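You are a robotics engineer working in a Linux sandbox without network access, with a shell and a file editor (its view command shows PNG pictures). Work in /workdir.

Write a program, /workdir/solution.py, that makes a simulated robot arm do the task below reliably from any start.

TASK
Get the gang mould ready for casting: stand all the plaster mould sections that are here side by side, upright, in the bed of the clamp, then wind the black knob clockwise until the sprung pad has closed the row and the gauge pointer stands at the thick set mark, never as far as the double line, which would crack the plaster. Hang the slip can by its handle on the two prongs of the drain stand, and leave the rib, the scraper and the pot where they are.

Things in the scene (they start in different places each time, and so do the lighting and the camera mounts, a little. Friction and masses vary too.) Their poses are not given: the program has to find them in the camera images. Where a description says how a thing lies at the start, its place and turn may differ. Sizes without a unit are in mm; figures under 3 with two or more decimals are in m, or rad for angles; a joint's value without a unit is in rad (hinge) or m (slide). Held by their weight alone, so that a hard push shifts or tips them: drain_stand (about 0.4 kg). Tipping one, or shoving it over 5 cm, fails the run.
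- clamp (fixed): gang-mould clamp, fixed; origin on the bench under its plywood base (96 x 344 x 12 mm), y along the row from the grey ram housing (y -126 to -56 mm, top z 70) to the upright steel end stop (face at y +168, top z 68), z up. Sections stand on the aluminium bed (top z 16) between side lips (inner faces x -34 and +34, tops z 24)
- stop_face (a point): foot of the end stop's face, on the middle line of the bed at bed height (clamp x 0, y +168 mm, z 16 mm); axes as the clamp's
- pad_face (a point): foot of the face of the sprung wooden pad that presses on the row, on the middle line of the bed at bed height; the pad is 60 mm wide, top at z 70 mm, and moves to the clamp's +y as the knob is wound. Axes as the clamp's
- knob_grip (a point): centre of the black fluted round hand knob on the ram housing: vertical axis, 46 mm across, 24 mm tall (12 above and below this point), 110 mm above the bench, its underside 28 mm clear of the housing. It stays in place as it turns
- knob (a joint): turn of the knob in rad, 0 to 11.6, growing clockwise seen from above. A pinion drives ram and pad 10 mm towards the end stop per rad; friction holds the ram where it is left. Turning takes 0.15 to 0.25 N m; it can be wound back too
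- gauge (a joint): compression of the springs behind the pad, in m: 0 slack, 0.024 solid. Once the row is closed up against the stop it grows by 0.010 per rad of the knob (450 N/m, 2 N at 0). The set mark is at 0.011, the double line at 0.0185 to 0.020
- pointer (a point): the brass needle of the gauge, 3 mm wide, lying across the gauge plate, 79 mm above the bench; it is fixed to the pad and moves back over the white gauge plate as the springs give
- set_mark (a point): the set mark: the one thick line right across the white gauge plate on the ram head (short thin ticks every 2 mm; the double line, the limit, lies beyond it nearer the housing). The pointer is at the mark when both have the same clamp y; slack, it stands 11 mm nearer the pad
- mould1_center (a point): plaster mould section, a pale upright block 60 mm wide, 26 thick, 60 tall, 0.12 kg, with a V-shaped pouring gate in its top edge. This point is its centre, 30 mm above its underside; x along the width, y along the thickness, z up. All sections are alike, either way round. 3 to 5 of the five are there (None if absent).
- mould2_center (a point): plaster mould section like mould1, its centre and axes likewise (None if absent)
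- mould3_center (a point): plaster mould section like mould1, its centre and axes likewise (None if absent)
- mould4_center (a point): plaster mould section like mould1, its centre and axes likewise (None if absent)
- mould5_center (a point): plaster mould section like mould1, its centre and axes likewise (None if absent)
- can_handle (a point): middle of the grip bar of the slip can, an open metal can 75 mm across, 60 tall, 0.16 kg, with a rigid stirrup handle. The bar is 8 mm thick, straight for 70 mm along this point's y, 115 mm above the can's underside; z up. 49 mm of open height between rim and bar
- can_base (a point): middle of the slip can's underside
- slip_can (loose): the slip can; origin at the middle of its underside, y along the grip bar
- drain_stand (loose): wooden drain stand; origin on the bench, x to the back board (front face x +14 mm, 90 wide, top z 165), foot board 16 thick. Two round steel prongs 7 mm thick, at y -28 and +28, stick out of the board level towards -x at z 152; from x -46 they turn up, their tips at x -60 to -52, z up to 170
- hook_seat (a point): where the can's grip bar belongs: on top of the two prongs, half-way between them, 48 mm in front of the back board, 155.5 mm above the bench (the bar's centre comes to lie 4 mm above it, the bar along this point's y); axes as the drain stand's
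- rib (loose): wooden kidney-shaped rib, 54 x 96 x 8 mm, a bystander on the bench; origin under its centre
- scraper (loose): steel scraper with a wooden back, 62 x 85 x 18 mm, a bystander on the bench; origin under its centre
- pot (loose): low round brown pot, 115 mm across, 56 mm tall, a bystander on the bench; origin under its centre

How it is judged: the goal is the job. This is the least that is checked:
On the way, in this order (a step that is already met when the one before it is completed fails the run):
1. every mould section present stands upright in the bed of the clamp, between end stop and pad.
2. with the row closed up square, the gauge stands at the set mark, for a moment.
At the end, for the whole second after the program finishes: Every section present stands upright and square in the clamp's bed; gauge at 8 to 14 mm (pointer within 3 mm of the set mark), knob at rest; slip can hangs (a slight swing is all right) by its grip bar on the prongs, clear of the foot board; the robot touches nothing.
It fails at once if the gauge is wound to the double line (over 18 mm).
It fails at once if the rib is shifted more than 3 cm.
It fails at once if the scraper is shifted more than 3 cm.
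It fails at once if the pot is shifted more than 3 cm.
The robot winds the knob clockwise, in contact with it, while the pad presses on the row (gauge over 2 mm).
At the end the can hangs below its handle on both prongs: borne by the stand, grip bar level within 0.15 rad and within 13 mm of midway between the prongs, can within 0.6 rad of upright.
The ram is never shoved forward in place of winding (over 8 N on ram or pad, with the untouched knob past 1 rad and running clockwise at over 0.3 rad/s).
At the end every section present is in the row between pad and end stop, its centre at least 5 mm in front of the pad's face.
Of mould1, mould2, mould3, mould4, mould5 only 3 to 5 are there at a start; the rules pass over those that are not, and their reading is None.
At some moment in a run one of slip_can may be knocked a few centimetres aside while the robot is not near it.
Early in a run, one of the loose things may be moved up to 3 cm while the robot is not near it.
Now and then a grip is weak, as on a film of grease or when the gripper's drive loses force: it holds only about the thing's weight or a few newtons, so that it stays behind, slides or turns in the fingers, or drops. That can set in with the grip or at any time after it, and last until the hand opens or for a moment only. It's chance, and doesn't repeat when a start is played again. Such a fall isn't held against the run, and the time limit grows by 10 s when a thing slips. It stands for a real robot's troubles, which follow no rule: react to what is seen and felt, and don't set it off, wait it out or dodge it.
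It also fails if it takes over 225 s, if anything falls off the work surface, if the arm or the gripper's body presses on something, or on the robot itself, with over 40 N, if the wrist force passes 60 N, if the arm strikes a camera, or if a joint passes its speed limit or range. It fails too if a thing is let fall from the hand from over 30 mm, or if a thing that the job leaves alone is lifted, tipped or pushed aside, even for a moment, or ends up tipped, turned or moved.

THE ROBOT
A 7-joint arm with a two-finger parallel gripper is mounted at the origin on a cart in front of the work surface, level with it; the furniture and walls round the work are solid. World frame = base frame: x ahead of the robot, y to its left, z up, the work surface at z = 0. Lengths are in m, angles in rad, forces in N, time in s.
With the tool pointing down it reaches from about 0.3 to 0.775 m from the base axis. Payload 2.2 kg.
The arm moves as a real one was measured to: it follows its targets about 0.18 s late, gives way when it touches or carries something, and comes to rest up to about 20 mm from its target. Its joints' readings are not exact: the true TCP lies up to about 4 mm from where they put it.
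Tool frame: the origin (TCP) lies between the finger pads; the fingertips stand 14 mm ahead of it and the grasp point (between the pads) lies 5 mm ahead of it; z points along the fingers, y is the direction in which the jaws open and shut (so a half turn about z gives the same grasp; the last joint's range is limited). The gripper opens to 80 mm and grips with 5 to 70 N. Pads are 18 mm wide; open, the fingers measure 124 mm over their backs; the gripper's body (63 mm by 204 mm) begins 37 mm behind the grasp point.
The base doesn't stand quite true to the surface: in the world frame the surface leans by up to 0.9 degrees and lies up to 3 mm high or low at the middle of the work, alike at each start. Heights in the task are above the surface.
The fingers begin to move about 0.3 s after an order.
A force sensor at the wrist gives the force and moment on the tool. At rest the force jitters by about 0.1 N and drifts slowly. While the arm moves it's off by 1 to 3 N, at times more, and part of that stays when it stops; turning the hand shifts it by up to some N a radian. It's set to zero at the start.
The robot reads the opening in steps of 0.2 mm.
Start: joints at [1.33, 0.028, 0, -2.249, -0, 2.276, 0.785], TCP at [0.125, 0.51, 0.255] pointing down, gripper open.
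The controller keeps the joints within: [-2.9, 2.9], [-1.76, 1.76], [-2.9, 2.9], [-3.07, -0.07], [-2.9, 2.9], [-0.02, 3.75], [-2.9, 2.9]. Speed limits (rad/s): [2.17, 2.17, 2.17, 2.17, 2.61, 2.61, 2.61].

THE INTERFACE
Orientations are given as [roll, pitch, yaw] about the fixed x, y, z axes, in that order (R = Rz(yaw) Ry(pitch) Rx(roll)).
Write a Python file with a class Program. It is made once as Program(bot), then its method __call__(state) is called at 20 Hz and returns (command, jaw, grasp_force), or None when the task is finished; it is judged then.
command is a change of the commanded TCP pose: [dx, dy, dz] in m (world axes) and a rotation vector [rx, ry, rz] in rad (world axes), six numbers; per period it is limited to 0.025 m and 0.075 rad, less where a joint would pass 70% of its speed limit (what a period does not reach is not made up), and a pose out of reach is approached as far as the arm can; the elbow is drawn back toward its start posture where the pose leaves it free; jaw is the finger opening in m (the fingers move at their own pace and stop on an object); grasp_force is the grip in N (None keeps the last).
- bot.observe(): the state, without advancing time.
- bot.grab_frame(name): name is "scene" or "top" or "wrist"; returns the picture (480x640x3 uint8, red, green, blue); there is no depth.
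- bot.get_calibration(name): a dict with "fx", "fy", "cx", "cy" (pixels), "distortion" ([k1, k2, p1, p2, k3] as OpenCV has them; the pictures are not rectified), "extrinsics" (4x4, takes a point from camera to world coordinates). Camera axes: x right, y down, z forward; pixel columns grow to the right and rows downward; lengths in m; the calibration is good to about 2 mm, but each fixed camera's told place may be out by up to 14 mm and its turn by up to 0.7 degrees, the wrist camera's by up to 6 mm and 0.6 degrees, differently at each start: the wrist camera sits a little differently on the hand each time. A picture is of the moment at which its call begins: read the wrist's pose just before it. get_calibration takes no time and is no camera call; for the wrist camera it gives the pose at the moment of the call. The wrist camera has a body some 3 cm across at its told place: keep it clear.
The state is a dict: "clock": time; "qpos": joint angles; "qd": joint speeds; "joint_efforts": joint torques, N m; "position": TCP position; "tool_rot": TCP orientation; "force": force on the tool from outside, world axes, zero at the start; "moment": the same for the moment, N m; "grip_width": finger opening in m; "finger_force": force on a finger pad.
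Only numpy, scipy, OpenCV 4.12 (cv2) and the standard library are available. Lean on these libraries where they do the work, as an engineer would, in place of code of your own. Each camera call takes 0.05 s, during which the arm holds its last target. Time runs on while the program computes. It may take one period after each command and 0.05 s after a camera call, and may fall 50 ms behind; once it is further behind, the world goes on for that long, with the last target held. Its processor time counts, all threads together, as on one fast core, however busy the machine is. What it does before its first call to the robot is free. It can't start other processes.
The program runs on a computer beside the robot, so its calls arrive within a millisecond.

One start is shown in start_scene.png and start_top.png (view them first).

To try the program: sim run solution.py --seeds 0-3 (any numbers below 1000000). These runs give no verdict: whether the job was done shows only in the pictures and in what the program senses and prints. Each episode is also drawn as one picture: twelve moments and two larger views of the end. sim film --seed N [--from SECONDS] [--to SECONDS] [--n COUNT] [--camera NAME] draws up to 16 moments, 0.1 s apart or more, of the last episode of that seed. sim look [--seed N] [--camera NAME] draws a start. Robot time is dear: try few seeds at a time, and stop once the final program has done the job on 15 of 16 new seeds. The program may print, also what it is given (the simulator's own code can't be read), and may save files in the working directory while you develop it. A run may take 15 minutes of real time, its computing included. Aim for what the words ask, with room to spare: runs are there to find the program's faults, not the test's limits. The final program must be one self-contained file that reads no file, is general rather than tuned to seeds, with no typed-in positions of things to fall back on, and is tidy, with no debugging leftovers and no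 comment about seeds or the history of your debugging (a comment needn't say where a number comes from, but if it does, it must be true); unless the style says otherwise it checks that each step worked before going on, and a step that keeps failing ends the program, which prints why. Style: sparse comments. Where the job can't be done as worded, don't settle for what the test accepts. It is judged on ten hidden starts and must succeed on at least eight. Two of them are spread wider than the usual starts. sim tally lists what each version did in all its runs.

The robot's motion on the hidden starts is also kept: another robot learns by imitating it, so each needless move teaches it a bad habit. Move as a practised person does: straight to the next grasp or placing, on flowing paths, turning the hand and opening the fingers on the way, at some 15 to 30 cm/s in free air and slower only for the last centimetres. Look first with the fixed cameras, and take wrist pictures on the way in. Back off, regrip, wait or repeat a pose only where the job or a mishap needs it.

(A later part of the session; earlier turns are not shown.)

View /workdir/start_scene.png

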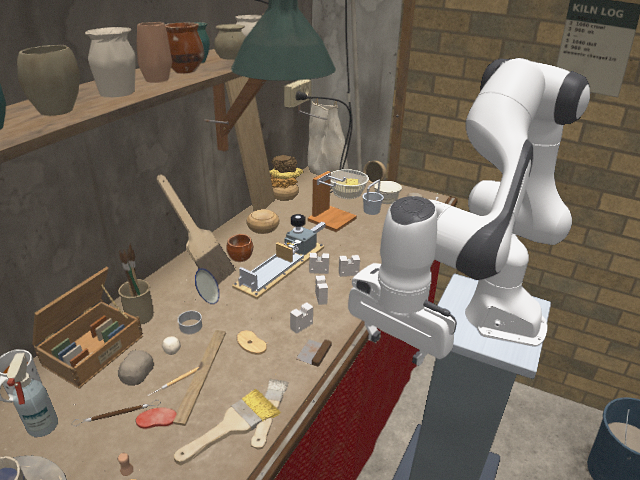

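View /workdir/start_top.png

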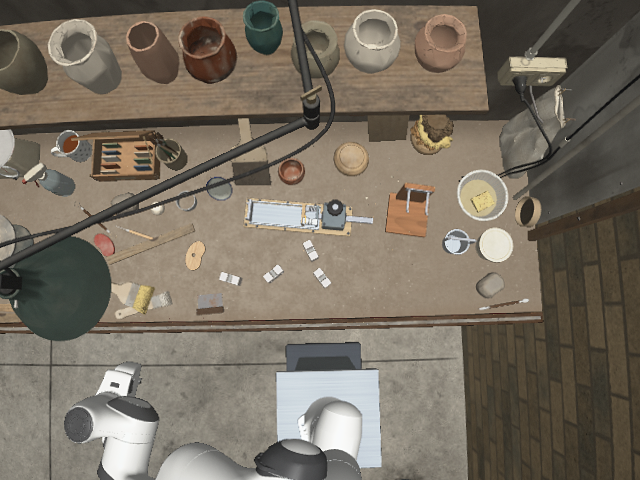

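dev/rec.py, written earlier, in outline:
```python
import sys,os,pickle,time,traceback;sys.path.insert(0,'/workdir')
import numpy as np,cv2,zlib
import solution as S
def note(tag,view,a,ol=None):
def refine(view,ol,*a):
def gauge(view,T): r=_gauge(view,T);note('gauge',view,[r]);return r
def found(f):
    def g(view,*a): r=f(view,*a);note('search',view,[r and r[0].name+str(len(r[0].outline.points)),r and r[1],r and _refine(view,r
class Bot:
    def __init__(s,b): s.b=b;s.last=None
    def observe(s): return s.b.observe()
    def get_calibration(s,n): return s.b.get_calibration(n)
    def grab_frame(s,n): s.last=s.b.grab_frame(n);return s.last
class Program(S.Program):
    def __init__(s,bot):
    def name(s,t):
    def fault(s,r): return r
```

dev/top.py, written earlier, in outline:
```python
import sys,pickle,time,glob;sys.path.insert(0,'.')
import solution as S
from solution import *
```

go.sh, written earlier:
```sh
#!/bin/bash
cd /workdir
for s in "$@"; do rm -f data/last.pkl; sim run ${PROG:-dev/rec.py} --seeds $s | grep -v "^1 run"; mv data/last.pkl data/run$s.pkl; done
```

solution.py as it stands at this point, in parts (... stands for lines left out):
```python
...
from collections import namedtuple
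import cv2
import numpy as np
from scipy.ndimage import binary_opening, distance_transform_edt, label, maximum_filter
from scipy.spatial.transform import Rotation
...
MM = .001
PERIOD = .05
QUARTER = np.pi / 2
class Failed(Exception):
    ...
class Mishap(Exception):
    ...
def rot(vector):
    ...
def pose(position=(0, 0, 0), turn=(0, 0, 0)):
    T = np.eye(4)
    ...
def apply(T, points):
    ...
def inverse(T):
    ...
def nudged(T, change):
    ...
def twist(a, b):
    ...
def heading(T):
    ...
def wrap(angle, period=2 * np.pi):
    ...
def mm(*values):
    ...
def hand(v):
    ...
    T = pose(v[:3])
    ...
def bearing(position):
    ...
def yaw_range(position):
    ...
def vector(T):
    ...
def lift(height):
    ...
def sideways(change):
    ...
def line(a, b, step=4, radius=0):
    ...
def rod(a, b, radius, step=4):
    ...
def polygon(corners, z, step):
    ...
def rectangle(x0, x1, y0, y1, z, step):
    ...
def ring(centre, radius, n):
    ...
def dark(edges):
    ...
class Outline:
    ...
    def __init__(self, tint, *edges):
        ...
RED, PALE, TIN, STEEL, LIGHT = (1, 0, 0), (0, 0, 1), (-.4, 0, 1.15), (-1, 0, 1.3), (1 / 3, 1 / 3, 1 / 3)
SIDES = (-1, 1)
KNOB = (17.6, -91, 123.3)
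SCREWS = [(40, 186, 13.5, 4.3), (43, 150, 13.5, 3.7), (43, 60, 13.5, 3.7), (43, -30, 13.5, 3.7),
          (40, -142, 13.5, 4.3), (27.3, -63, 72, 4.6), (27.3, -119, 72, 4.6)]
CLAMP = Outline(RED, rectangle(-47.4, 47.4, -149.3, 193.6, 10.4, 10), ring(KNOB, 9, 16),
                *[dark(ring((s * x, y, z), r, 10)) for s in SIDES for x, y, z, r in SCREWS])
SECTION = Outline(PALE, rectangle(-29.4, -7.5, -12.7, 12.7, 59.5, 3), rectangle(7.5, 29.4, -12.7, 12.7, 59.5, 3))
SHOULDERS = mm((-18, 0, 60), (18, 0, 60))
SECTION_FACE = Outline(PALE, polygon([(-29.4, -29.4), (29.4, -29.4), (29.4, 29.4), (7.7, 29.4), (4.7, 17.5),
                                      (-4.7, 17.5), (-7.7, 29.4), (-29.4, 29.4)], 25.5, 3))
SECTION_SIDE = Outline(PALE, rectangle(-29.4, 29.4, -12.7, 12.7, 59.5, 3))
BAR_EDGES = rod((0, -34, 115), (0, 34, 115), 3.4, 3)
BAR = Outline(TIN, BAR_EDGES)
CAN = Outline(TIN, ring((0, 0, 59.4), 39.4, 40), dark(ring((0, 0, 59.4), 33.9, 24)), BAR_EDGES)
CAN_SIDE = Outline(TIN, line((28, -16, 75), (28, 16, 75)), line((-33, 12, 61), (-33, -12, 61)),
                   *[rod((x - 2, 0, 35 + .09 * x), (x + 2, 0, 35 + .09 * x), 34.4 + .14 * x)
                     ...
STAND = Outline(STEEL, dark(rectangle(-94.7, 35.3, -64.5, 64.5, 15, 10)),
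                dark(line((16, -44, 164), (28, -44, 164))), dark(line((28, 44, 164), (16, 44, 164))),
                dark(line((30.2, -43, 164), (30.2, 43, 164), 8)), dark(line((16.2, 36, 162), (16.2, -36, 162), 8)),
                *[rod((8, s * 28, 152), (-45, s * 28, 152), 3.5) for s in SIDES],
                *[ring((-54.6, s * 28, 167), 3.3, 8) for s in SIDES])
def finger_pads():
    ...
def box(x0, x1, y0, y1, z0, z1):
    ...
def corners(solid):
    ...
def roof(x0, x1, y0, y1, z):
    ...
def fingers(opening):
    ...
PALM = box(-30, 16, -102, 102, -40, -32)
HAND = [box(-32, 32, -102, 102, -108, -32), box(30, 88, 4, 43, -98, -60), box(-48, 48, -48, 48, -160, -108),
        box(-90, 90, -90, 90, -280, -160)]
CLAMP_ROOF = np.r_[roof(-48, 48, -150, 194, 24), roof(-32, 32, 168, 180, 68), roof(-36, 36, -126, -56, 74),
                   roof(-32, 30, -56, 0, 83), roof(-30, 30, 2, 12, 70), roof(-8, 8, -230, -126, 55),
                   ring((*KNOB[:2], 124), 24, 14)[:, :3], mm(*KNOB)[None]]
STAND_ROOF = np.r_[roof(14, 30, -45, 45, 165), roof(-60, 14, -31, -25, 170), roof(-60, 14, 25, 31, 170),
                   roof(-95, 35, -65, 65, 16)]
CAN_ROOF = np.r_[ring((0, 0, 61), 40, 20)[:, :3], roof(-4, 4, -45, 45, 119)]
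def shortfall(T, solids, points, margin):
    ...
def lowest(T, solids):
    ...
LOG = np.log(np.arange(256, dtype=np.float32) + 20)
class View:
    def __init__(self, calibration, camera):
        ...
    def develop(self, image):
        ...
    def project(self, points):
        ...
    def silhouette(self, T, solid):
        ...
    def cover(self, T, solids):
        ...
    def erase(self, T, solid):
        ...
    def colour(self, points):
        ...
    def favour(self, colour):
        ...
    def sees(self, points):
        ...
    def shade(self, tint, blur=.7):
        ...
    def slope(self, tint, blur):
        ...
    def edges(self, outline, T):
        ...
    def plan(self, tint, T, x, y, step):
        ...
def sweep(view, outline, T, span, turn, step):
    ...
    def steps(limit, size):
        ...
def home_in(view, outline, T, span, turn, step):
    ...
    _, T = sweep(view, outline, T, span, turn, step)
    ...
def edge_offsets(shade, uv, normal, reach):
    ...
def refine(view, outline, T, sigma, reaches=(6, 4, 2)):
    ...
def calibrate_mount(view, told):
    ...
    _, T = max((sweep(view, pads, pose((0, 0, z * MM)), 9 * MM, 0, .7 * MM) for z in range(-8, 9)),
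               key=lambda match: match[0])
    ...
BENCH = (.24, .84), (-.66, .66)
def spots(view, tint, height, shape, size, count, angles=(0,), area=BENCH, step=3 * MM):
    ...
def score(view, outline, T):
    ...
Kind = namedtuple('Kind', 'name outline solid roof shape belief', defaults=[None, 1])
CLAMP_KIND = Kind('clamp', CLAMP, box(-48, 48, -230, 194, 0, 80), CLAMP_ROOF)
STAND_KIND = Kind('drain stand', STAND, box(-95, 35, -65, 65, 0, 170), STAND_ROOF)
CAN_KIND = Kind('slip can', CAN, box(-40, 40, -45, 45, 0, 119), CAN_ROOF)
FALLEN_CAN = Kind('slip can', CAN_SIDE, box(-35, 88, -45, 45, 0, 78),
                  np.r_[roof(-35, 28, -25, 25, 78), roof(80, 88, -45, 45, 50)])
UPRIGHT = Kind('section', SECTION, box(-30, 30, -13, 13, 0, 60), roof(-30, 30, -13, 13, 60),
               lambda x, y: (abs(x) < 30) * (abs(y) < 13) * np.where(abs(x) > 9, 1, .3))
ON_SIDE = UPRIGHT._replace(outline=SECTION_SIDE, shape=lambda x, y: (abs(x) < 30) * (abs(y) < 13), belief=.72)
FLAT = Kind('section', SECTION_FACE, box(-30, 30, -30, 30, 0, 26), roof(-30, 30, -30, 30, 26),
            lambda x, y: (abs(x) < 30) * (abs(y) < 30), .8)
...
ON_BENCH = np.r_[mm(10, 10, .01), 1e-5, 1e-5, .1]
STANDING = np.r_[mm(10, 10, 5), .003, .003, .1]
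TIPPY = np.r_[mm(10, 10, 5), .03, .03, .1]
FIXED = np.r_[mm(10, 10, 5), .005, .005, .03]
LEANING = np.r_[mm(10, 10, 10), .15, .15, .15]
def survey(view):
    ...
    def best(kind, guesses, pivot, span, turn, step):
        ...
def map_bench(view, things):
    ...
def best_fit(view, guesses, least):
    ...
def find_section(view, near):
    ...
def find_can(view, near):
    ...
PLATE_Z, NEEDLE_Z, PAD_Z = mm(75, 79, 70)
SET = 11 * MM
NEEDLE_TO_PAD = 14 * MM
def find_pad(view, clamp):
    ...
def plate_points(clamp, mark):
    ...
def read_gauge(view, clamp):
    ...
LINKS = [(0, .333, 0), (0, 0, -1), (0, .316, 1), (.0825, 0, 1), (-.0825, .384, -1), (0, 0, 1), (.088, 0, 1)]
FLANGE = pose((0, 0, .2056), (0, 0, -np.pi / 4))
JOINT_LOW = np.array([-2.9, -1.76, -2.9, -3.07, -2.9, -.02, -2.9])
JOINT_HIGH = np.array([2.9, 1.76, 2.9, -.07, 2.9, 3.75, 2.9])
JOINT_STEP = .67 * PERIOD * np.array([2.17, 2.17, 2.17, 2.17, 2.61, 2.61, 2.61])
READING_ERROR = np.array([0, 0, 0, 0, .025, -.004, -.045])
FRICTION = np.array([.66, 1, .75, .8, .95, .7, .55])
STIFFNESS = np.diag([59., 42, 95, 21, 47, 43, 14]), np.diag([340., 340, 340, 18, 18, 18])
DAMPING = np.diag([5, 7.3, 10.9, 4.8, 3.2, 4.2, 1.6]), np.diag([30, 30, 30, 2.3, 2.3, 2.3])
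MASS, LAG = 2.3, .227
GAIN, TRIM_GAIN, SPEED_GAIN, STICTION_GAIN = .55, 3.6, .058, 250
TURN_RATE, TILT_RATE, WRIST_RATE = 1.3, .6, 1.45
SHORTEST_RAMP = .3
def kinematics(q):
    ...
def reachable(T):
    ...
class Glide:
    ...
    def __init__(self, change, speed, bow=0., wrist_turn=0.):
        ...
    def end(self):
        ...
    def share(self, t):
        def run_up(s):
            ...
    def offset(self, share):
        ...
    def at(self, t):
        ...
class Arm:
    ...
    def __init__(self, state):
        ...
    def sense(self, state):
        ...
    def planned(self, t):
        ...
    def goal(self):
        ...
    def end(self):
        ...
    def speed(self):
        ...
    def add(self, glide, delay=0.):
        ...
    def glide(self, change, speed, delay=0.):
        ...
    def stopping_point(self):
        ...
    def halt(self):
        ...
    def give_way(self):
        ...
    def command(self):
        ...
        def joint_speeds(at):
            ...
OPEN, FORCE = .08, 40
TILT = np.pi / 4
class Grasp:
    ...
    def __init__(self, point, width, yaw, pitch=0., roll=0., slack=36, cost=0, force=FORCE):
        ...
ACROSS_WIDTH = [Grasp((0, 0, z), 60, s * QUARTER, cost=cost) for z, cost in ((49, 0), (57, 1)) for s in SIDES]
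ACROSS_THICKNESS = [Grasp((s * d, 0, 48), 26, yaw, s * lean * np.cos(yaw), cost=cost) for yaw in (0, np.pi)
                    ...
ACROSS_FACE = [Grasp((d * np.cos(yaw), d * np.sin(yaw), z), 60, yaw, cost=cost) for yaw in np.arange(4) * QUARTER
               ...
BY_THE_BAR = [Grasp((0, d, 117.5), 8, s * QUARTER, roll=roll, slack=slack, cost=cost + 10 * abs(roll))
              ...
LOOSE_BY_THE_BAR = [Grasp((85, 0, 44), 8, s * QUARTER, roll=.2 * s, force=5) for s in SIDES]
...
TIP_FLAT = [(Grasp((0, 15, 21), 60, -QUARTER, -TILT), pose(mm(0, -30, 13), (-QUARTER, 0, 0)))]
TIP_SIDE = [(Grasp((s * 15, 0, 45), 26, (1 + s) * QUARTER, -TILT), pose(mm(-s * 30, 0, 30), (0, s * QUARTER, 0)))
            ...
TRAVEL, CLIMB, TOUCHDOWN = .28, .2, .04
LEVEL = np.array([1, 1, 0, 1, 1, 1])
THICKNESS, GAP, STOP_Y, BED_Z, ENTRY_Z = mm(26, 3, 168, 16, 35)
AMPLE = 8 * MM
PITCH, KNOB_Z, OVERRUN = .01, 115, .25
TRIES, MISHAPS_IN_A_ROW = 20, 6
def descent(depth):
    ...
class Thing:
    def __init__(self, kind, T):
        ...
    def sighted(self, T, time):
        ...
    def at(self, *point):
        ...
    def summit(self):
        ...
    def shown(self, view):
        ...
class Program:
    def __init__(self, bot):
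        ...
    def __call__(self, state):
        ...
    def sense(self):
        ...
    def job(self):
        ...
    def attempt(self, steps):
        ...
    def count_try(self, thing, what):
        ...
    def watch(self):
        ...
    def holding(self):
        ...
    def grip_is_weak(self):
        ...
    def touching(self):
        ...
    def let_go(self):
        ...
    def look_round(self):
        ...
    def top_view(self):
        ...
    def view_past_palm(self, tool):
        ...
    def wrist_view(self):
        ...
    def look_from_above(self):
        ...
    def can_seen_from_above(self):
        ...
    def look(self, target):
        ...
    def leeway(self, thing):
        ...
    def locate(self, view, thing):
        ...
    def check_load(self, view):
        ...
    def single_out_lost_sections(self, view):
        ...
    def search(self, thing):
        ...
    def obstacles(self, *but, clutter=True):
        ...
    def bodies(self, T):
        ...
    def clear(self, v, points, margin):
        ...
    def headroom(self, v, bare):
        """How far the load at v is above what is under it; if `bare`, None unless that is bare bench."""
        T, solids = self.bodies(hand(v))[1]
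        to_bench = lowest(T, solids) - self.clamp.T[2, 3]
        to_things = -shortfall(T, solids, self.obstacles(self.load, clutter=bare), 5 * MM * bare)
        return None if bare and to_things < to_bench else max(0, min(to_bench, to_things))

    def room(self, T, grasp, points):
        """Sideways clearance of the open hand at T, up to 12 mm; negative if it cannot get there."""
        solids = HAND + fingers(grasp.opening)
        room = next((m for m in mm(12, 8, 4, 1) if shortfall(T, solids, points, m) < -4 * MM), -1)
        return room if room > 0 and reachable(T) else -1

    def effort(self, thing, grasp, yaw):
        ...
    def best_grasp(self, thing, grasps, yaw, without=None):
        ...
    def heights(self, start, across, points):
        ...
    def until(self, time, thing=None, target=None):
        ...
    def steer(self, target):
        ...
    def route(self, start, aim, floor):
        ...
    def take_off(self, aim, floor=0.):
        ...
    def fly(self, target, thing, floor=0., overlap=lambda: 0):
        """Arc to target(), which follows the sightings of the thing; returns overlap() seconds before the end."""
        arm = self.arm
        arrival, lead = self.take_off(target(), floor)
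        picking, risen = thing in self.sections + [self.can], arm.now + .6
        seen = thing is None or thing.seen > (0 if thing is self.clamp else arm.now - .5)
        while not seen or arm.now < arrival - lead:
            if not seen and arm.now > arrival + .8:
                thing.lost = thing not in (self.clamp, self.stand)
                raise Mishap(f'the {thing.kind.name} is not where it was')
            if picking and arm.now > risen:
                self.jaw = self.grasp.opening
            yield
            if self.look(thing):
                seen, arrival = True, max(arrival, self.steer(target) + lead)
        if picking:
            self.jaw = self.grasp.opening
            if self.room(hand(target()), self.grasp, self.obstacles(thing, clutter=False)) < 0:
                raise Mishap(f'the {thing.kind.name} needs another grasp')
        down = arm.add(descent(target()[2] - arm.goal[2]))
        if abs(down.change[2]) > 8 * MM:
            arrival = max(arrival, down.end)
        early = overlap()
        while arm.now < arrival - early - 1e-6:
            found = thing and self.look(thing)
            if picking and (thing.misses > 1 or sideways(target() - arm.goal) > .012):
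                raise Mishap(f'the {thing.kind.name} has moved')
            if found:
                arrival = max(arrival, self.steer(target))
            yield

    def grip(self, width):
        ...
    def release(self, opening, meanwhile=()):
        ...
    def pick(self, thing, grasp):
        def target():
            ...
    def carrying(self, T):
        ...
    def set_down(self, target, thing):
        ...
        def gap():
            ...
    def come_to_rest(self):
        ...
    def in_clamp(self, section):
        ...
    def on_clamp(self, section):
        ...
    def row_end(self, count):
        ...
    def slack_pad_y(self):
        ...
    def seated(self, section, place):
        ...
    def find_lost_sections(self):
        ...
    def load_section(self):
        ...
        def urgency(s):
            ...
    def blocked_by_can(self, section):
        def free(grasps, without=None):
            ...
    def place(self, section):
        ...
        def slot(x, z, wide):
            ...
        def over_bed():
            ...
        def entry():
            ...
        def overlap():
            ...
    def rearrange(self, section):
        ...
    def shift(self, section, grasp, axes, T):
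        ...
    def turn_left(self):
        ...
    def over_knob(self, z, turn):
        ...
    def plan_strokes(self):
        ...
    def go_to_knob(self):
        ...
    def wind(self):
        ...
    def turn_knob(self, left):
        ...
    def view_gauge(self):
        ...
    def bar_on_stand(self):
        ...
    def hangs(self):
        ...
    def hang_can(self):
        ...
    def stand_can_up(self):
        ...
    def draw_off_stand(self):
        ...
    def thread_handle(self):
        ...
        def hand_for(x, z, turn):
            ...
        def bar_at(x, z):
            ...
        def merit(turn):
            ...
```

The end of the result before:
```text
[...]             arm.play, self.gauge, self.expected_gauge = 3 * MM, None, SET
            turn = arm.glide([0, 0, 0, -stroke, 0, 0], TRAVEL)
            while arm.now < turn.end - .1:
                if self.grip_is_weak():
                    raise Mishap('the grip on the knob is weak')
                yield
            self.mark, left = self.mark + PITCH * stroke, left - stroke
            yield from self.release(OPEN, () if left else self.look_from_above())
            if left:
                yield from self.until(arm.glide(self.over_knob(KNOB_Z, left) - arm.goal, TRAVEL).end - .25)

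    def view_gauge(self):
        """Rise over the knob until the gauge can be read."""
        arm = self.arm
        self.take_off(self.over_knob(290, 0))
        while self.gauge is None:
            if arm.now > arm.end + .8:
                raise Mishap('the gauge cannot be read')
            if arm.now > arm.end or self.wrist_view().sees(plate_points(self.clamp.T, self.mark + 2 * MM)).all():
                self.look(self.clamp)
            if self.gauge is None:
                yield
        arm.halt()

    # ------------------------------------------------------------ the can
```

```bash
cd /workdir && cat > dev/near.py <<'E'
import sys;sys.path.insert(0,'/workdir/dev');sys.path.insert(0,'/workdir')
import rec,numpy as np,solution as S
class Program(rec.Program):
    def plan_strokes(s):
        T=s.stand.T;d=s.clamp.at(*S.KNOB[:2],0)-s.stand.at(-20,0,0);d[2]=0
        super().plan_strokes();print('true',np.round(s.stroke_yaws,2))
        s.stand.T=S.nudged(T,np.r_[.03*d/np.linalg.norm(d),0,0,0]);super().plan_strokes();s.stand.T=T;print('faked',np.round(s.stroke_yaws,2))
E
PROG=dev/near.py dev/go.sh 213; dev/go.sh 279 256 | grep -v printed
```

```text
seed 213: ran (60.39 s, 0.39 s of it while the program computed)
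  peaks (forces smoothed over 0.04 s; joint_speed as a share of its limit): {'wrist_N': 7.22, 'joint_speed': 0.55}
  printed:
    true [-1.34  3.31]
    faked [1.05 2.18]
    Done: 3 sections clamped, gauge at 10.1 mm, can hung
seed 213 drawn, picture: /workdir/pics/film_71_213.png
seed 279: ran (57.74 s, 0.54 s of it while the program computed)
  peaks (forces smoothed over 0.04 s; joint_speed as a share of its limit): {'wrist_N': 7.35, 'joint_speed': 0.55}
    4.5 s: the grip on the section is weak
    14.2 s: the grip on the section is weak
    Done: 3 sections clamped, gauge at 10.7 mm, can hung
seed 279 drawn, picture: /workdir/pics/film_72_279.png
seed 256: ran (57.15 s, 0.6 s of it while the program computed)
  peaks (forces smoothed over 0.04 s; joint_speed as a share of its limit): {'wrist_N': 7.81, 'joint_speed': 0.56}
    17.2 s: the grip on the section is weak
    Done: 4 sections clamped, gauge at 10.4 mm, can hung
seed 256 drawn, picture: /workdir/pics/film_73_256.png
```

```bash
cd /workdir && awk 'length>120{print FNR": "$0}' solution.py; grep -n -i "seed\|debug\|open(\|TODO" solution.py; grep -n "#" solution.py | grep -v "# ---"; python3 - <<'E'
import ast,re,collections
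src=open('solution.py').read();t=ast.parse(src)
names=collections.Counter(re.findall(r'[A-Za-z_]\w*',src))
d=set()
for n in ast.walk(t):
    if isinstance(n,(ast.FunctionDef,ast.ClassDef)): d.add(n.name)
    if isinstance(n,ast.Name) and isinstance(n.ctx,ast.Store): d.add(n.id)
    if isinstance(n,ast.Attribute) and isinstance(n.ctx,ast.Store): d.add(n.attr)
    if isinstance(n,ast.alias): d.add(n.name)
print('once only:',[x for x in d if names[x]<2]);print(len(src.splitlines()))
E
sim run solution.py --seeds 1000-1003
```

```text
404:# How far a fit may stray from its first guess, in x, y, z and about those axes.
715:# Each way to tip a fallen section a quarter turn: the grasp, and the section's new axes in its old ones.
931:        if reading:  # A surprising reading counts only if the next one agrees with it.
957:        if thing.kind is CAN_KIND:  # The round rim fits at any turn, so the handle needs a search of its own.
966:        if thing in self.row and not thing.lost:  # Where the hand left it is surer than a slanting picture.
1032:                    T = T @ pose(turn=(0, 0, np.pi))  # Its gate is hidden, so keep tipping it the same way.
once only: ['numpy', 'Program', '__call__']
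1556
seed 1000: ran (60.1 s, 0.55 s of it while the program computed)
  peaks (forces smoothed over 0.04 s; joint_speed as a share of its limit): {'wrist_N': 7.3, 'joint_speed': 0.53}
  printed:
    8.2 s: the section needs another grasp
    31.1 s: the section needs another grasp
    Done: 5 sections clamped, gauge at 11.5 mm, can hung
seed 1001: ran (53.75 s, 0.35 s of it while the program computed)
  peaks (forces smoothed over 0.04 s; joint_speed as a share of its limit): {'wrist_N': 5.67, 'joint_speed': 0.58}
  printed:
    10.7 s: the grip on the section is weak
    Done: 5 sections clamped, gauge at 10.9 mm, can hung
seed 1002: ran (54.9 s, 0.3 s of it while the program computed)
  peaks (forces smoothed over 0.04 s; joint_speed as a share of its limit): {'wrist_N': 8.7, 'joint_speed': 0.58}
  printed:
    4.0 s: the grip on the section is weak
    Done: 5 sections clamped, gauge at 11.5 mm, can hung
seed 1003: ran (48.34 s, 0.29 s of it while the program computed)
  peaks (forces smoothed over 0.04 s; joint_speed as a share of its limit): {'wrist_N': 7.92, 'joint_speed': 0.56}
  printed:
    Done: 3 sections clamped, gauge at 10.7 mm, can hung
seed 1000 drawn, picture: /workdir/pics/film_77_1000.png
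seed 1001 drawn, picture: /workdir/pics/film_77_1001.png
seed 1002 drawn, picture: /workdir/pics/film_77_1002.png
seed 1003 drawn, picture: /workdir/pics/film_77_1003.png
4 run
```

View /workdir/pics/film_77_1000.png

```bash
cd /workdir && f=$(sim look --seed 1000 --camera top | awk '{print $2}'); cp $f data/t1000.png; python3 - <<'E'
import sys,pickle;sys.path.insert(0,'.');sys.path.insert(0,'dev')
from top import *
np.set_printoptions(precision=3)
c,_=pickle.load(open('data/start0.pkl','rb'))['top'];im=cv2.imread('data/t1000.png');v=View(c,c['extrinsics']).develop(im[...,::-1].copy())
cl,st,can,secs=survey(v);p=Program(None);p.clamp,p.stand,p.can=Thing(CLAMP_KIND,cl),Thing(STAND_KIND,st),Thing(CAN_KIND,can)
p.sections=[Thing(UPRIGHT,T) for T in secs];p.things=[p.clamp,p.stand,p.can]+p.sections;p.clutter=np.zeros((0,3))
for s in p.sections:
    pts=p.obstacles(s,clutter=False)
    print(s.T[:2,3],[(round(p.room(s.T@g.T,g,pts)*1000),round(vector(s.T@g.T)[3]-bearing(s.T[:3,3]),2)) for g in ACROSS_WIDTH])
E
```

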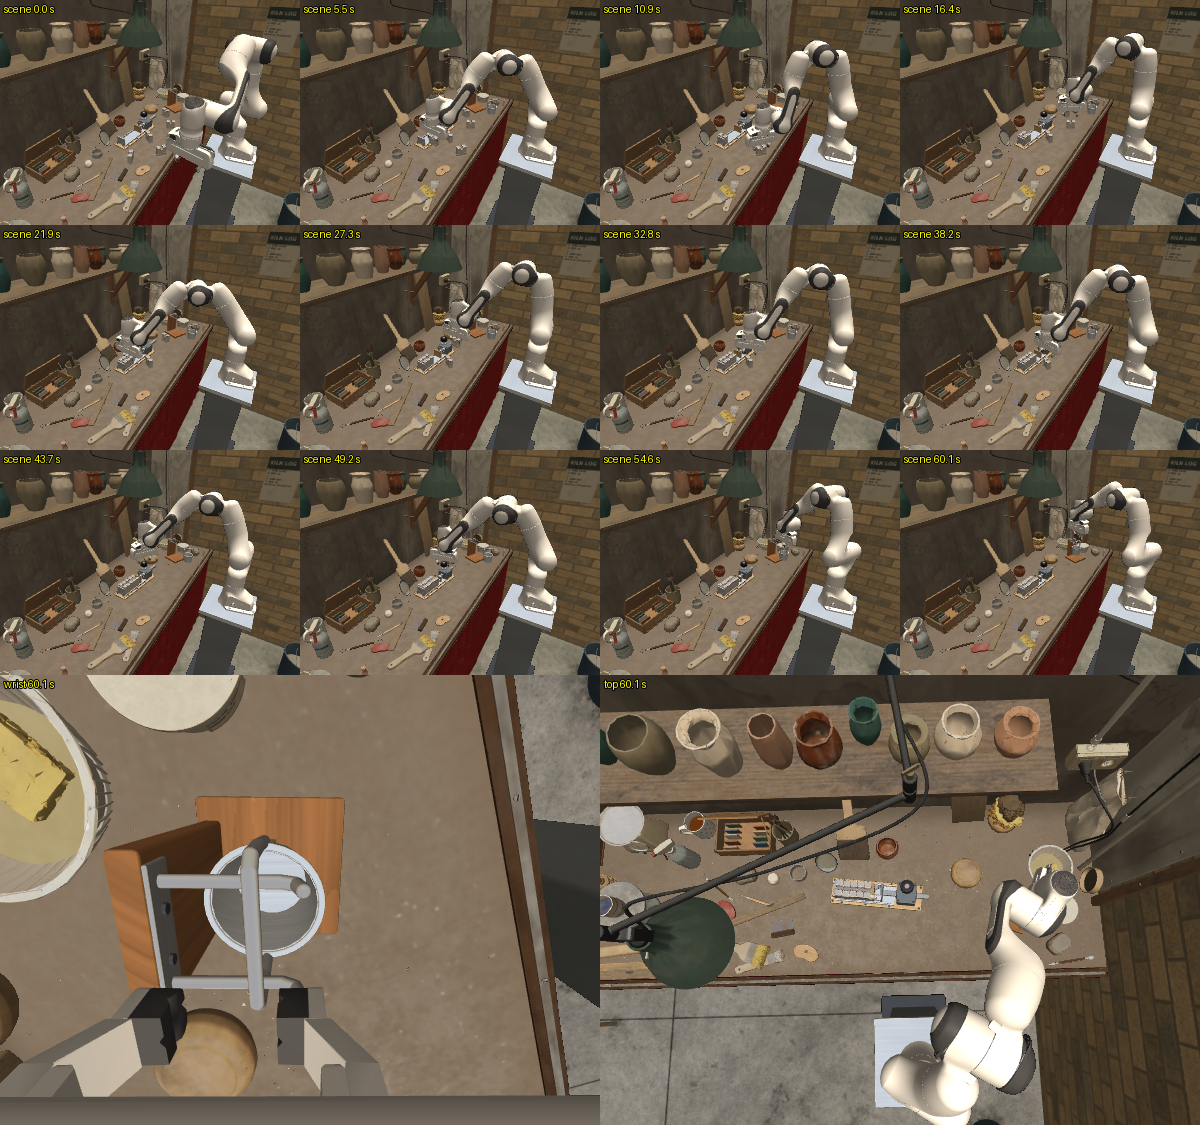

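```text
[0.494 0.146] [(-1000, np.float64(0.67)), (-1000, np.float64(3.81)), (12, np.float64(0.67)), (-1000, np.float64(3.81))]
[0.364 0.226] [(12, np.float64(-1.26)), (12, np.float64(1.88)), (12, np.float64(-1.26)), (12, np.float64(1.88))]
[ 0.44  -0.066] [(12, np.float64(-0.99)), (12, np.float64(2.16)), (12, np.float64(-0.99)), (12, np.float64(2.16))]
[ 0.547 -0.204] [(12, np.float64(1.73)), (12, np.float64(-1.41)), (12, np.float64(1.73)), (12, np.float64(-1.41))]
[0.489 0.37 ] [(12, np.float64(-0.3)), (12, np.float64(2.84)), (12, np.float64(-0.3)), (12, np.float64(2.84))]
```

```bash
cd /workdir && python3 - <<'E'
exec(open('dev/ed.py').read())
rep("    def room(self, T, grasp, points):","    def room(self, T, grasp, points, above=4 * MM):")
rep("if shortfall(T, solids, points, m) < -4 * MM), -1)","if shortfall(T, solids, points, m) < -above), -1)")
rep("self.obstacles(thing, clutter=False)) < 0:\n                raise Mishap(f'the {thing.kind.name} needs","self.obstacles(thing, clutter=False), MM) < 0:\n                raise Mishap(f'the {thing.kind.name} needs")
save()
E
sim run solution.py --seeds 2000-2003
```

```text
seed 2000: ran (48.11 s, 0.36 s of it while the program computed)
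  peaks (forces smoothed over 0.04 s; joint_speed as a share of its limit): {'wrist_N': 9.32, 'joint_speed': 0.57}
  printed:
    Done: 3 sections clamped, gauge at 10.8 mm, can hung
seed 2001: ran (54.84 s, 0.29 s of it while the program computed)
  peaks (forces smoothed over 0.04 s; joint_speed as a share of its limit): {'wrist_N': 6.08, 'joint_speed': 0.57}
  printed:
    Done: 5 sections clamped, gauge at 11.4 mm, can hung
seed 2002: ran (50.5 s, 0.35 s of it while the program computed)
  peaks (forces smoothed over 0.04 s; joint_speed as a share of its limit): {'wrist_N': 9.59, 'joint_speed': 0.62}
  printed:
    Done: 4 sections clamped, gauge at 10.4 mm, can hung
seed 2003: ran (50.91 s, 0.31 s of it while the program computed)
  peaks (forces smoothed over 0.04 s; joint_speed as a share of its limit): {'wrist_N': 8.26, 'joint_speed': 0.59}
  printed:
    Done: 4 sections clamped, gauge at 10.9 mm, can hung
seed 2000 drawn, picture: /workdir/pics/film_81_2000.png
seed 2001 drawn, picture: /workdir/pics/film_81_2001.png
seed 2002 drawn, picture: /workdir/pics/film_81_2002.png
seed 2003 drawn, picture: /workdir/pics/film_81_2003.png
4 run
```

```bash
cd /workdir && sim run solution.py --seeds 2004-2009; cat > dev/ends.py <<'E'
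import sys,glob,os,cv2,numpy as np
rows=[]
for s in sys.argv[1:]:
    f=max(glob.glob(f'pics/film_*_{s}.png'),key=os.path.getmtime);im=cv2.imread(f)[675:]
    a=im[60:400,80:440];b=cv2.resize(im[130:310,720:1100],None,fx=340/180,fy=340/180,interpolation=cv2.INTER_CUBIC)[:340,:600]
    t=np.hstack([a,b]);cv2.putText(t,s,(5,20),0,.7,(0,255,255),2);rows.append(t)
if len(rows)%2: rows.append(rows[0]*0)
cv2.imwrite('dev/m.png',np.vstack([np.hstack(rows[i:i+2]) for i in range(0,len(rows),2)]))
E
python3 dev/ends.py $(seq 2000 2009)
```

View /workdir/dev/m.png

```text
seed 2004: ran (53.49 s, 0.34 s of it while the program computed)
  peaks (forces smoothed over 0.04 s; joint_speed as a share of its limit): {'wrist_N': 8.49, 'joint_speed': 0.59}
  printed:
    Done: 3 sections clamped, gauge at 10.6 mm, can hung
seed 2005: ran (62.24 s, 0.54 s of it while the program computed)
  peaks (forces smoothed over 0.04 s; joint_speed as a share of its limit): {'wrist_N': 8.08, 'joint_speed': 0.68}
  printed:
    11.7 s: the grip on the section is weak
    16.1 s: the grip on the section is weak
    Done: 3 sections clamped, gauge at 10.9 mm, can hung
seed 2006: ran (51.71 s, 0.31 s of it while the program computed)
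  peaks (forces smoothed over 0.04 s; joint_speed as a share of its limit): {'wrist_N': 5.29, 'joint_speed': 0.59}
  printed:
    Done: 5 sections clamped, gauge at 10.8 mm, can hung
seed 2007: ran (58.76 s, 0.56 s of it while the program computed)
  peaks (forces smoothed over 0.04 s; joint_speed as a share of its limit): {'wrist_N': 7.51, 'joint_speed': 0.54}
  printed:
    16.4 s: the grip on the section is weak
    20.2 s: the grip on the section is weak
    Done: 4 sections clamped, gauge at 11.0 mm, can hung
seed 2008: ran (57.74 s, 0.44 s of it while the program computed)
  peaks (forces smoothed over 0.04 s; joint_speed as a share of its limit): {'wrist_N': 5.94, 'joint_speed': 0.58}
  printed:
    Done: 4 sections clamped, gauge at 10.7 mm, can hung
seed 2009: ran (52.13 s, 0.28 s of it while the program computed)
  peaks (forces smoothed over 0.04 s; joint_speed as a share of its limit): {'wrist_N': 8.39, 'joint_speed': 0.55}
  printed:
    4.7 s: the grip on the section is weak
    Done: 4 sections clamped, gauge at 11.2 mm, can hung
seed 2004 drawn, picture: /workdir/pics/film_87_2004.png
seed 2005 drawn, picture: /workdir/pics/film_87_2005.png
seed 2006 drawn, picture: /workdir/pics/film_87_2006.png
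seed 2007 drawn, picture: /workdir/pics/film_87_2007.png
seed 2008 drawn, picture: /workdir/pics/film_87_2008.png
seed 2009 drawn, picture: /workdir/pics/film_87_2009.png
6 run
```

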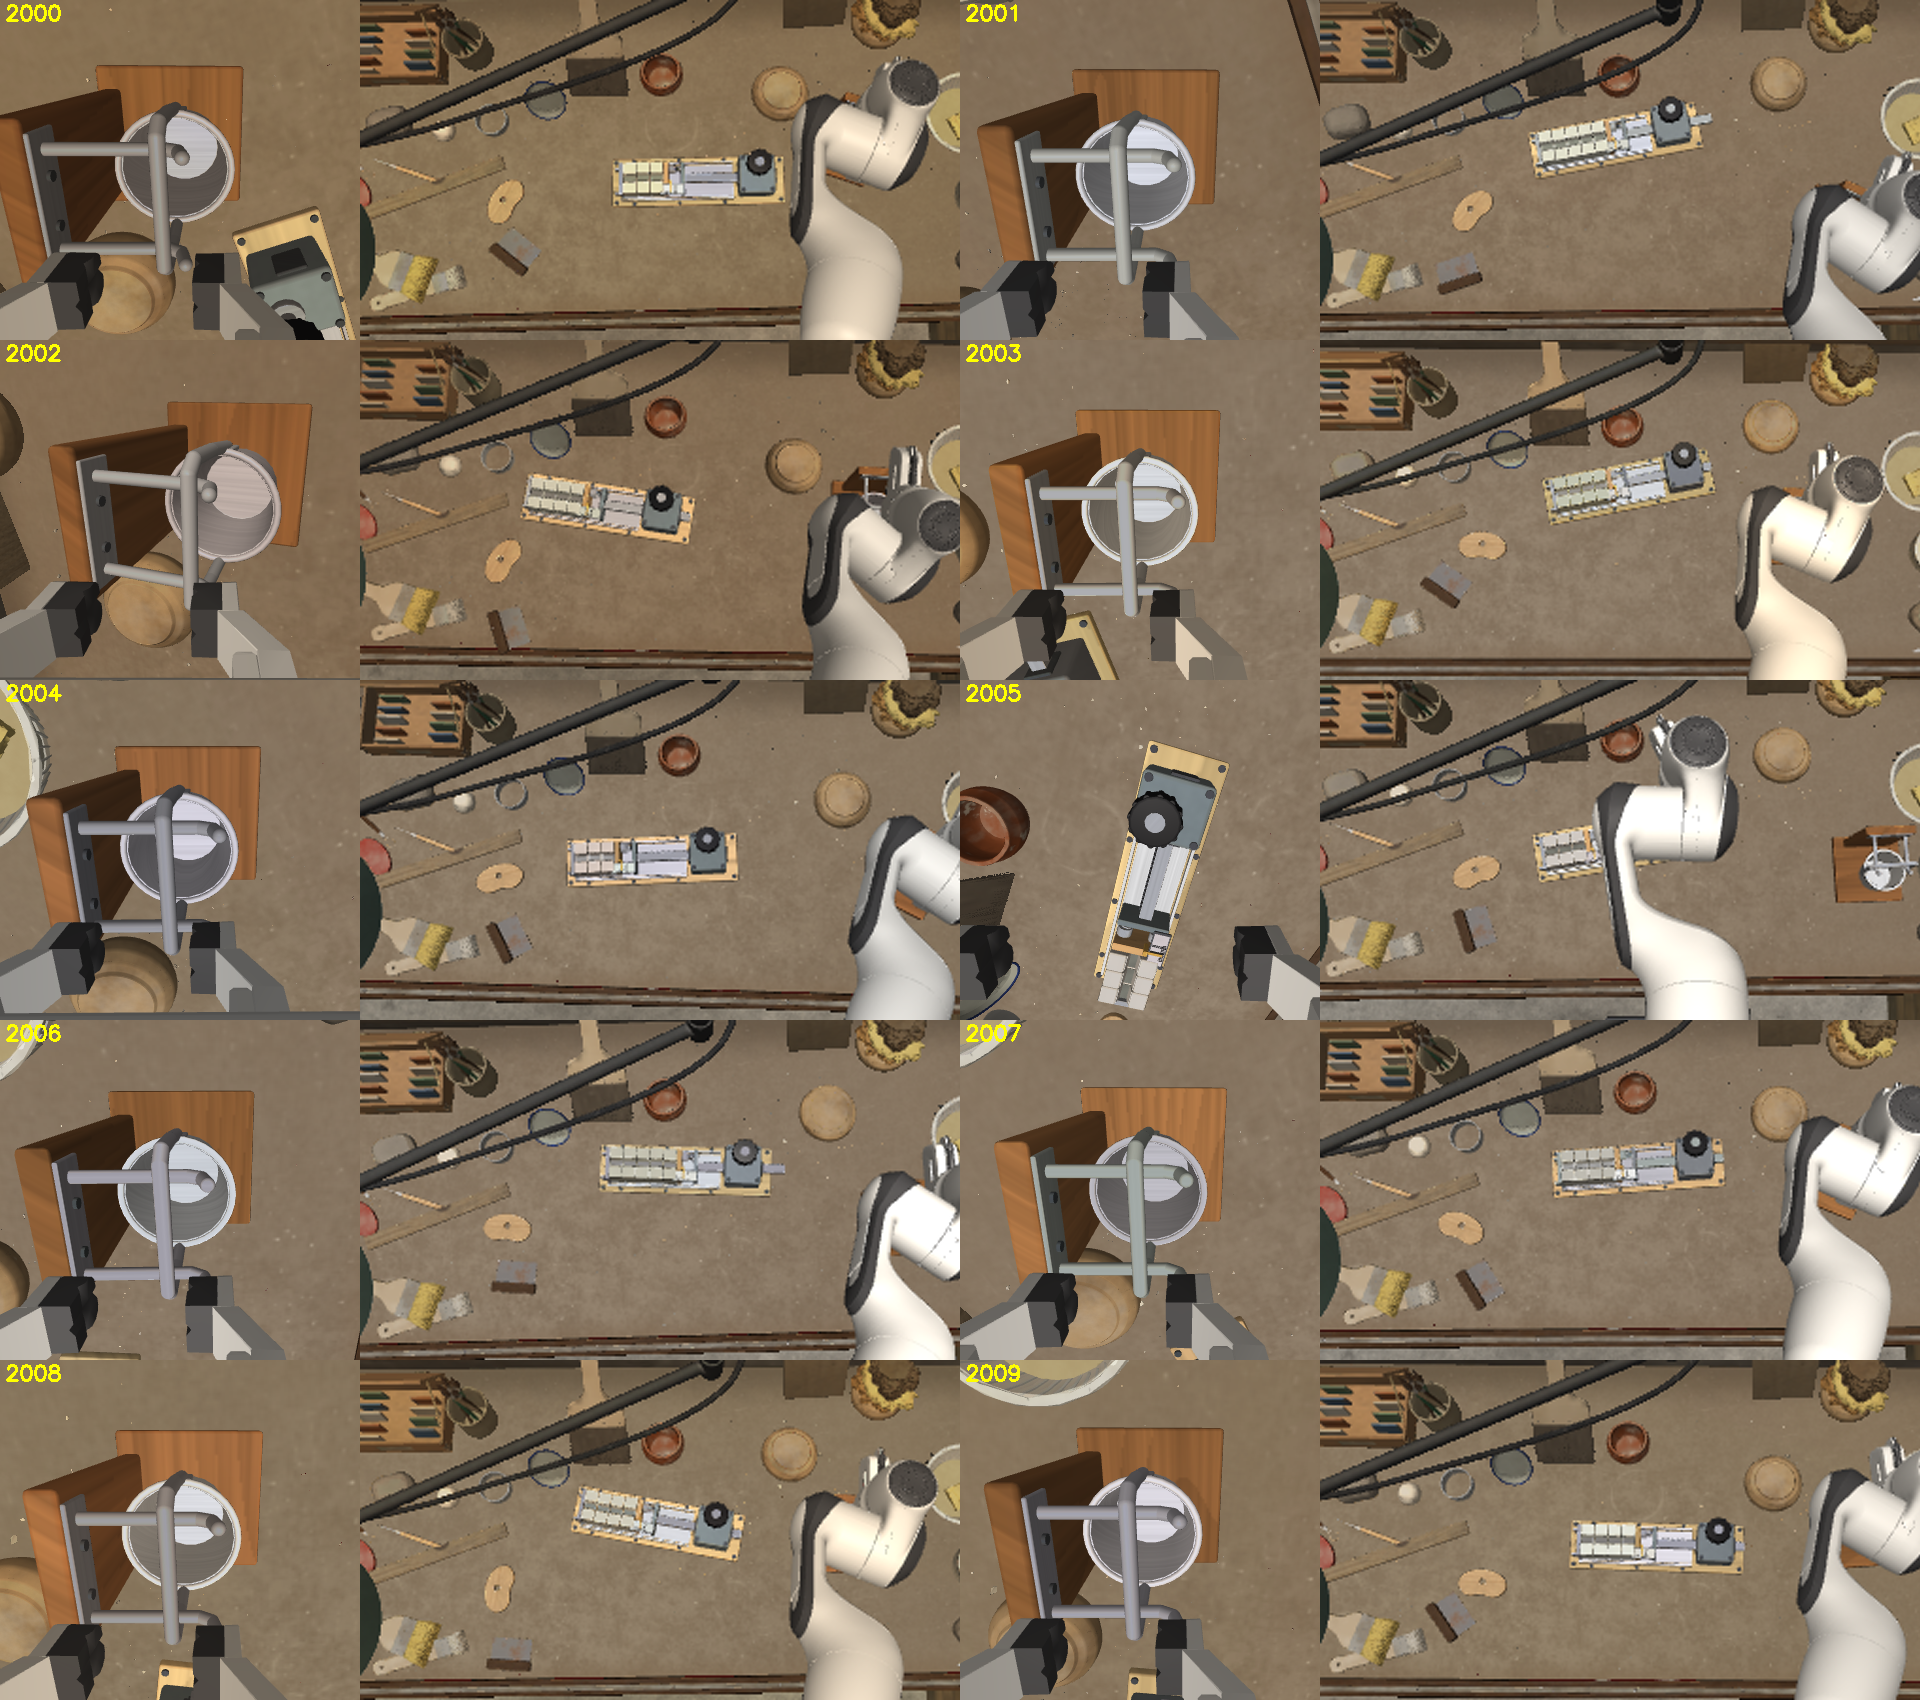

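```bash
cd /workdir && sim run solution.py --seeds 2010-2015 | grep -v "printed:\|drawn"; python3 dev/ends.py $(seq 2010 2015); sim tally | tail -6
```

View /workdir/dev/m.png

```text
seed 2010: ran (54.1 s, 0.3 s of it while the program computed)
  peaks (forces smoothed over 0.04 s; joint_speed as a share of its limit): {'wrist_N': 5.53, 'joint_speed': 0.63}
    Done: 3 sections clamped, gauge at 11.9 mm, can hung
seed 2011: ran (56.02 s, 0.97 s of it while the program computed)
  peaks (forces smoothed over 0.04 s; joint_speed as a share of its limit): {'wrist_N': 8.63, 'joint_speed': 0.59}
    46.1 s: the drain stand is not where it was
    48.3 s: the slip can has moved
    50.3 s: the slip can is not where it was
    Stopped: the slip can cannot be found again
seed 2012: ran (56.56 s, 0.36 s of it while the program computed)
  peaks (forces smoothed over 0.04 s; joint_speed as a share of its limit): {'wrist_N': 6.48, 'joint_speed': 0.54}
    4.7 s: the grip on the section is weak
    12.0 s: the section has moved
    14.8 s: the grip on the section is weak
    Done: 3 sections clamped, gauge at 11.1 mm, can hung
seed 2013: ran (47.7 s, 0.3 s of it while the program computed)
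  peaks (forces smoothed over 0.04 s; joint_speed as a share of its limit): {'wrist_N': 7.56, 'joint_speed': 0.62}
    Done: 3 sections clamped, gauge at 11.3 mm, can hung
seed 2014: ran (63.65 s, 0.6 s of it while the program computed)
  peaks (forces smoothed over 0.04 s; joint_speed as a share of its limit): {'wrist_N': 4.62, 'joint_speed': 0.56}
    48.5 s: the drain stand is not where it was
    50.8 s: the slip can has moved
    52.8 s: the slip can is not where it was
    Done: 5 sections clamped, gauge at 11.3 mm, can hung
seed 2015: ran (54.78 s, 0.28 s of it while the program computed)
  peaks (forces smoothed over 0.04 s; joint_speed as a share of its limit): {'wrist_N': 10.2, 'joint_speed': 0.56}
    18.9 s: the grip on the section is weak
    Done: 3 sections clamped, gauge at 10.9 mm, can hung
6 run
version 11, dev/drop.py: 1 runs, on seeds 13; peak wrist force 7 N, highest fall 18 mm, largest shift of a thing to be left alone 0 mm
version 12, dev/drop.py: 4 runs, on seeds 13,105-106; peak wrist force 22 N, highest fall 28 mm, largest shift of a thing to be left alone 0 mm
version 13, dev/rec.py: 26 runs, on seeds 0,5-6,9,11-12,14,19-20,23,100-107,256,279; peak wrist force 42 N, highest fall 2 mm, largest shift of a thing to be left alone 0 mm
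version 14, dev/near.py: 1 runs, on seeds 213; peak wrist force 7 N, highest fall 0 mm, largest shift of a thing to be left alone 0 mm
version 15, solution.py: 4 runs, on seeds 1000-1003; peak wrist force 9 N, highest fall 0 mm, largest shift of a thing to be left alone 0 mm
version 16, solution.py as it stands: 16 runs, on seeds 2000-2015; peak wrist force 10 N, highest fall 0 mm, largest shift of a thing to be left alone 0 mm
```

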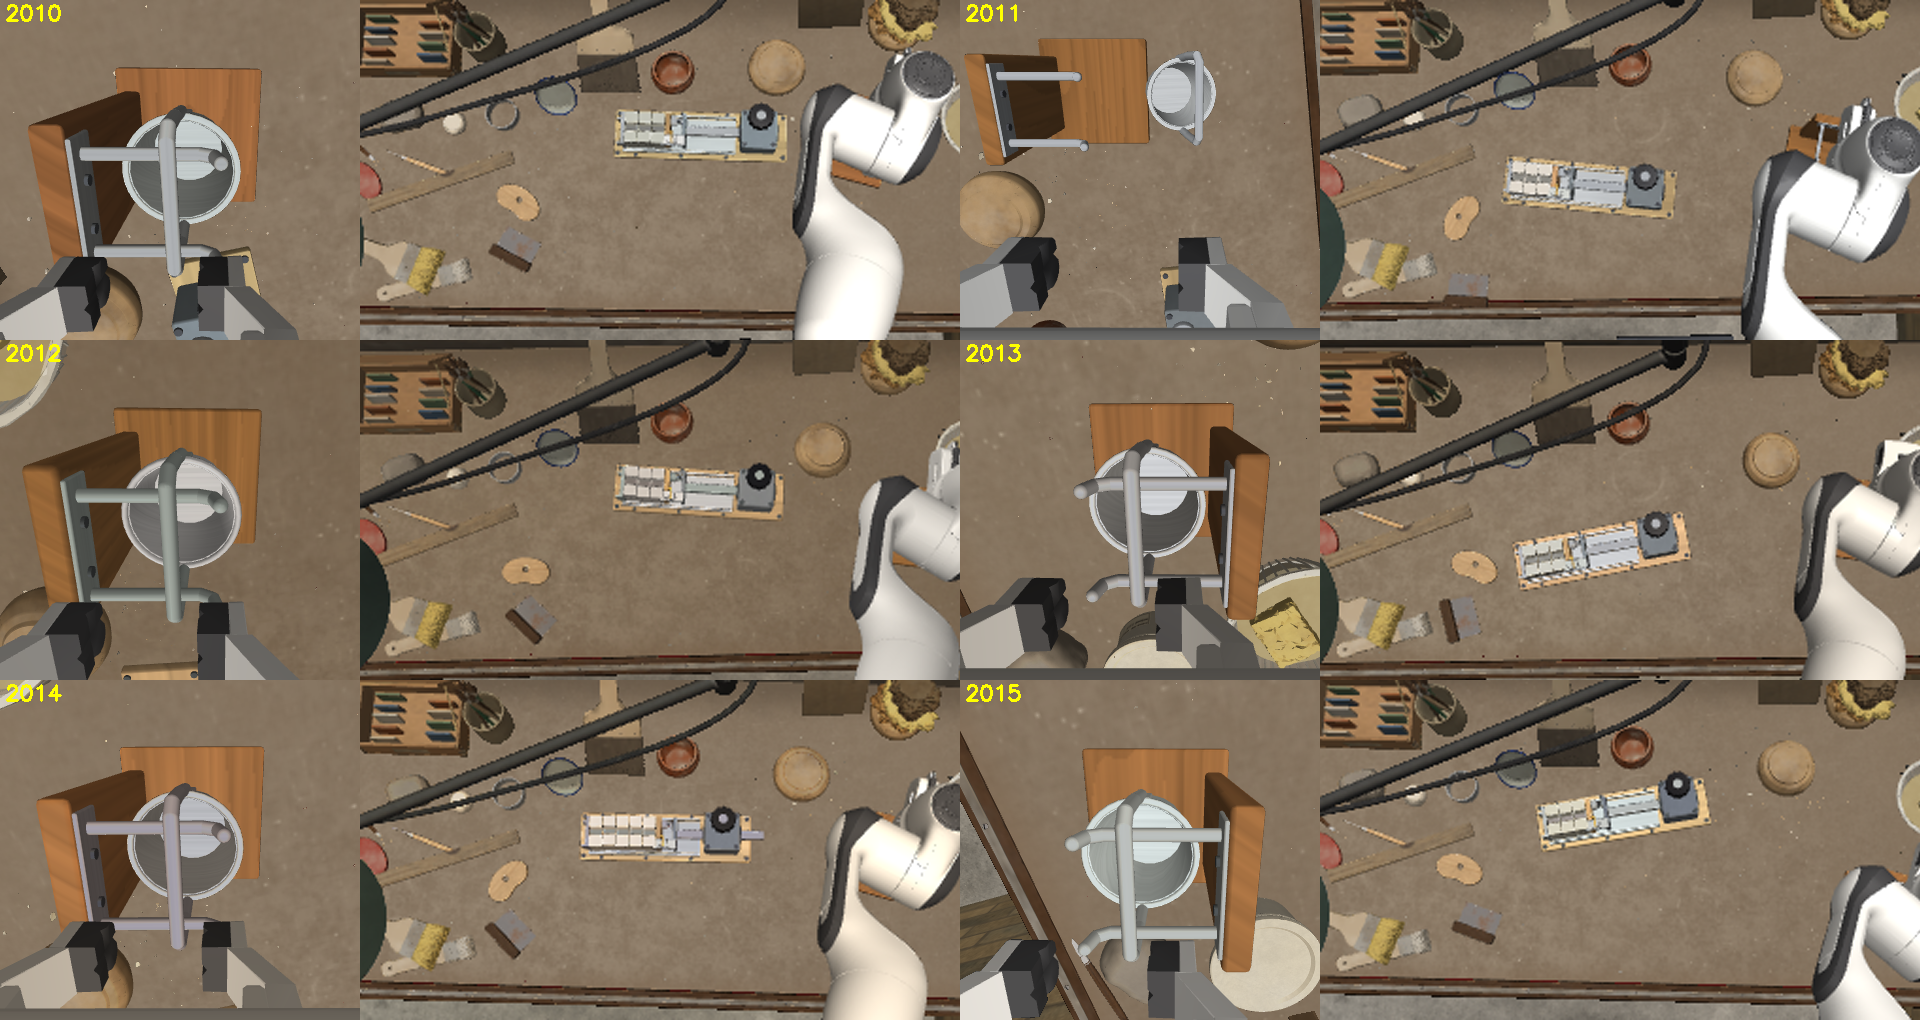

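```bash
cd /workdir && f=$(sim film --seed 2011 --from 43.5 --to 51 --n 16 --camera wrist | grep -o '/workdir[^ ]*png'); cp $f dev/m.png; sim tally | head -3; python3 -c "import ast;ast.parse(open('solution.py').read())"; grep -n "^import\|^from" solution.py
```

View /workdir/dev/m.png

```text
versions 1-4: 28 runs
version 5, dev/rec.py: 1 runs, on seeds 4; peak wrist force 7 N, highest fall 0 mm, largest shift of a thing to be left alone 0 mm
version 6, dev/rec.py: 1 runs, on seeds 4; peak wrist force 14 N, highest fall 0 mm, largest shift of a thing to be left alone 0 mm
2:from collections import namedtuple
4:import cv2
5:import numpy as np
6:from scipy.ndimage import binary_opening, distance_transform_edt, label, maximum_filter
7:from scipy.spatial.transform import Rotation
```

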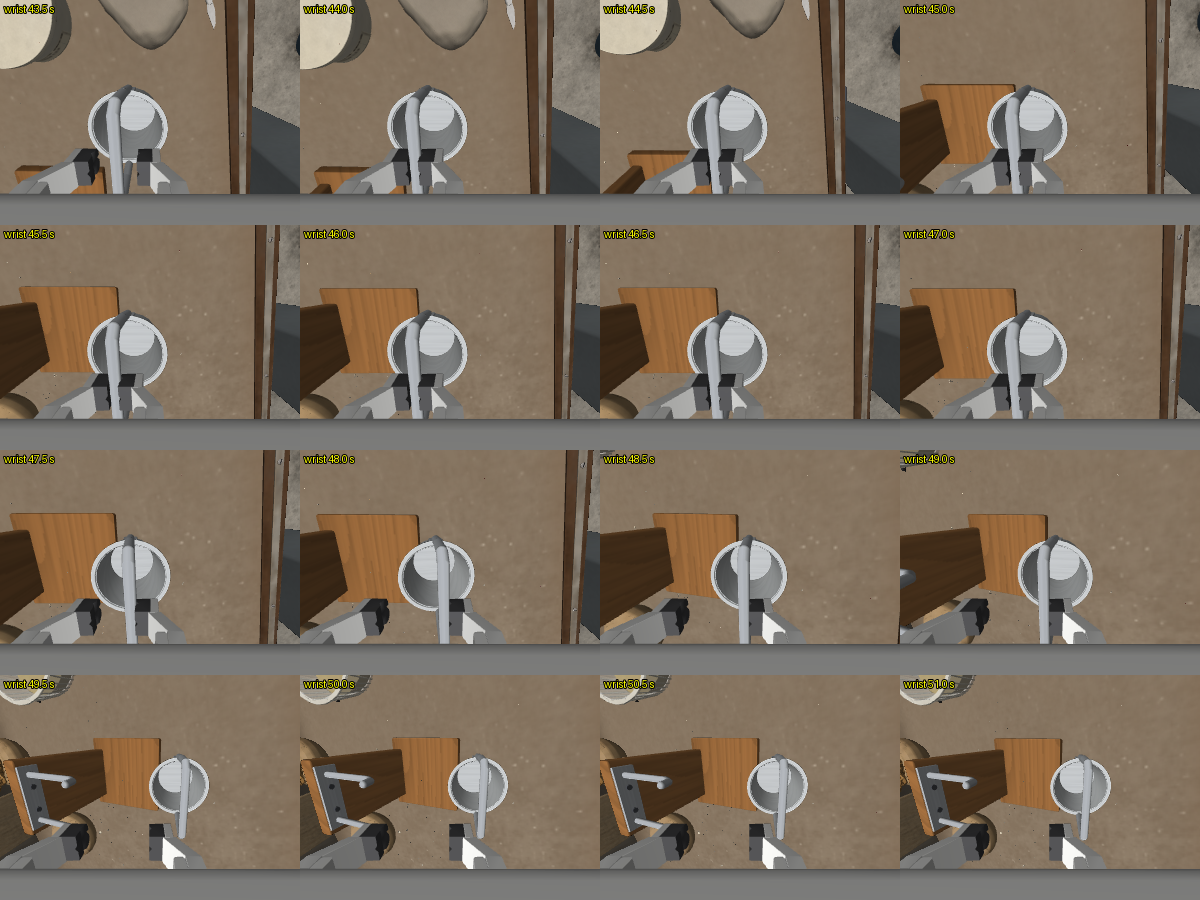

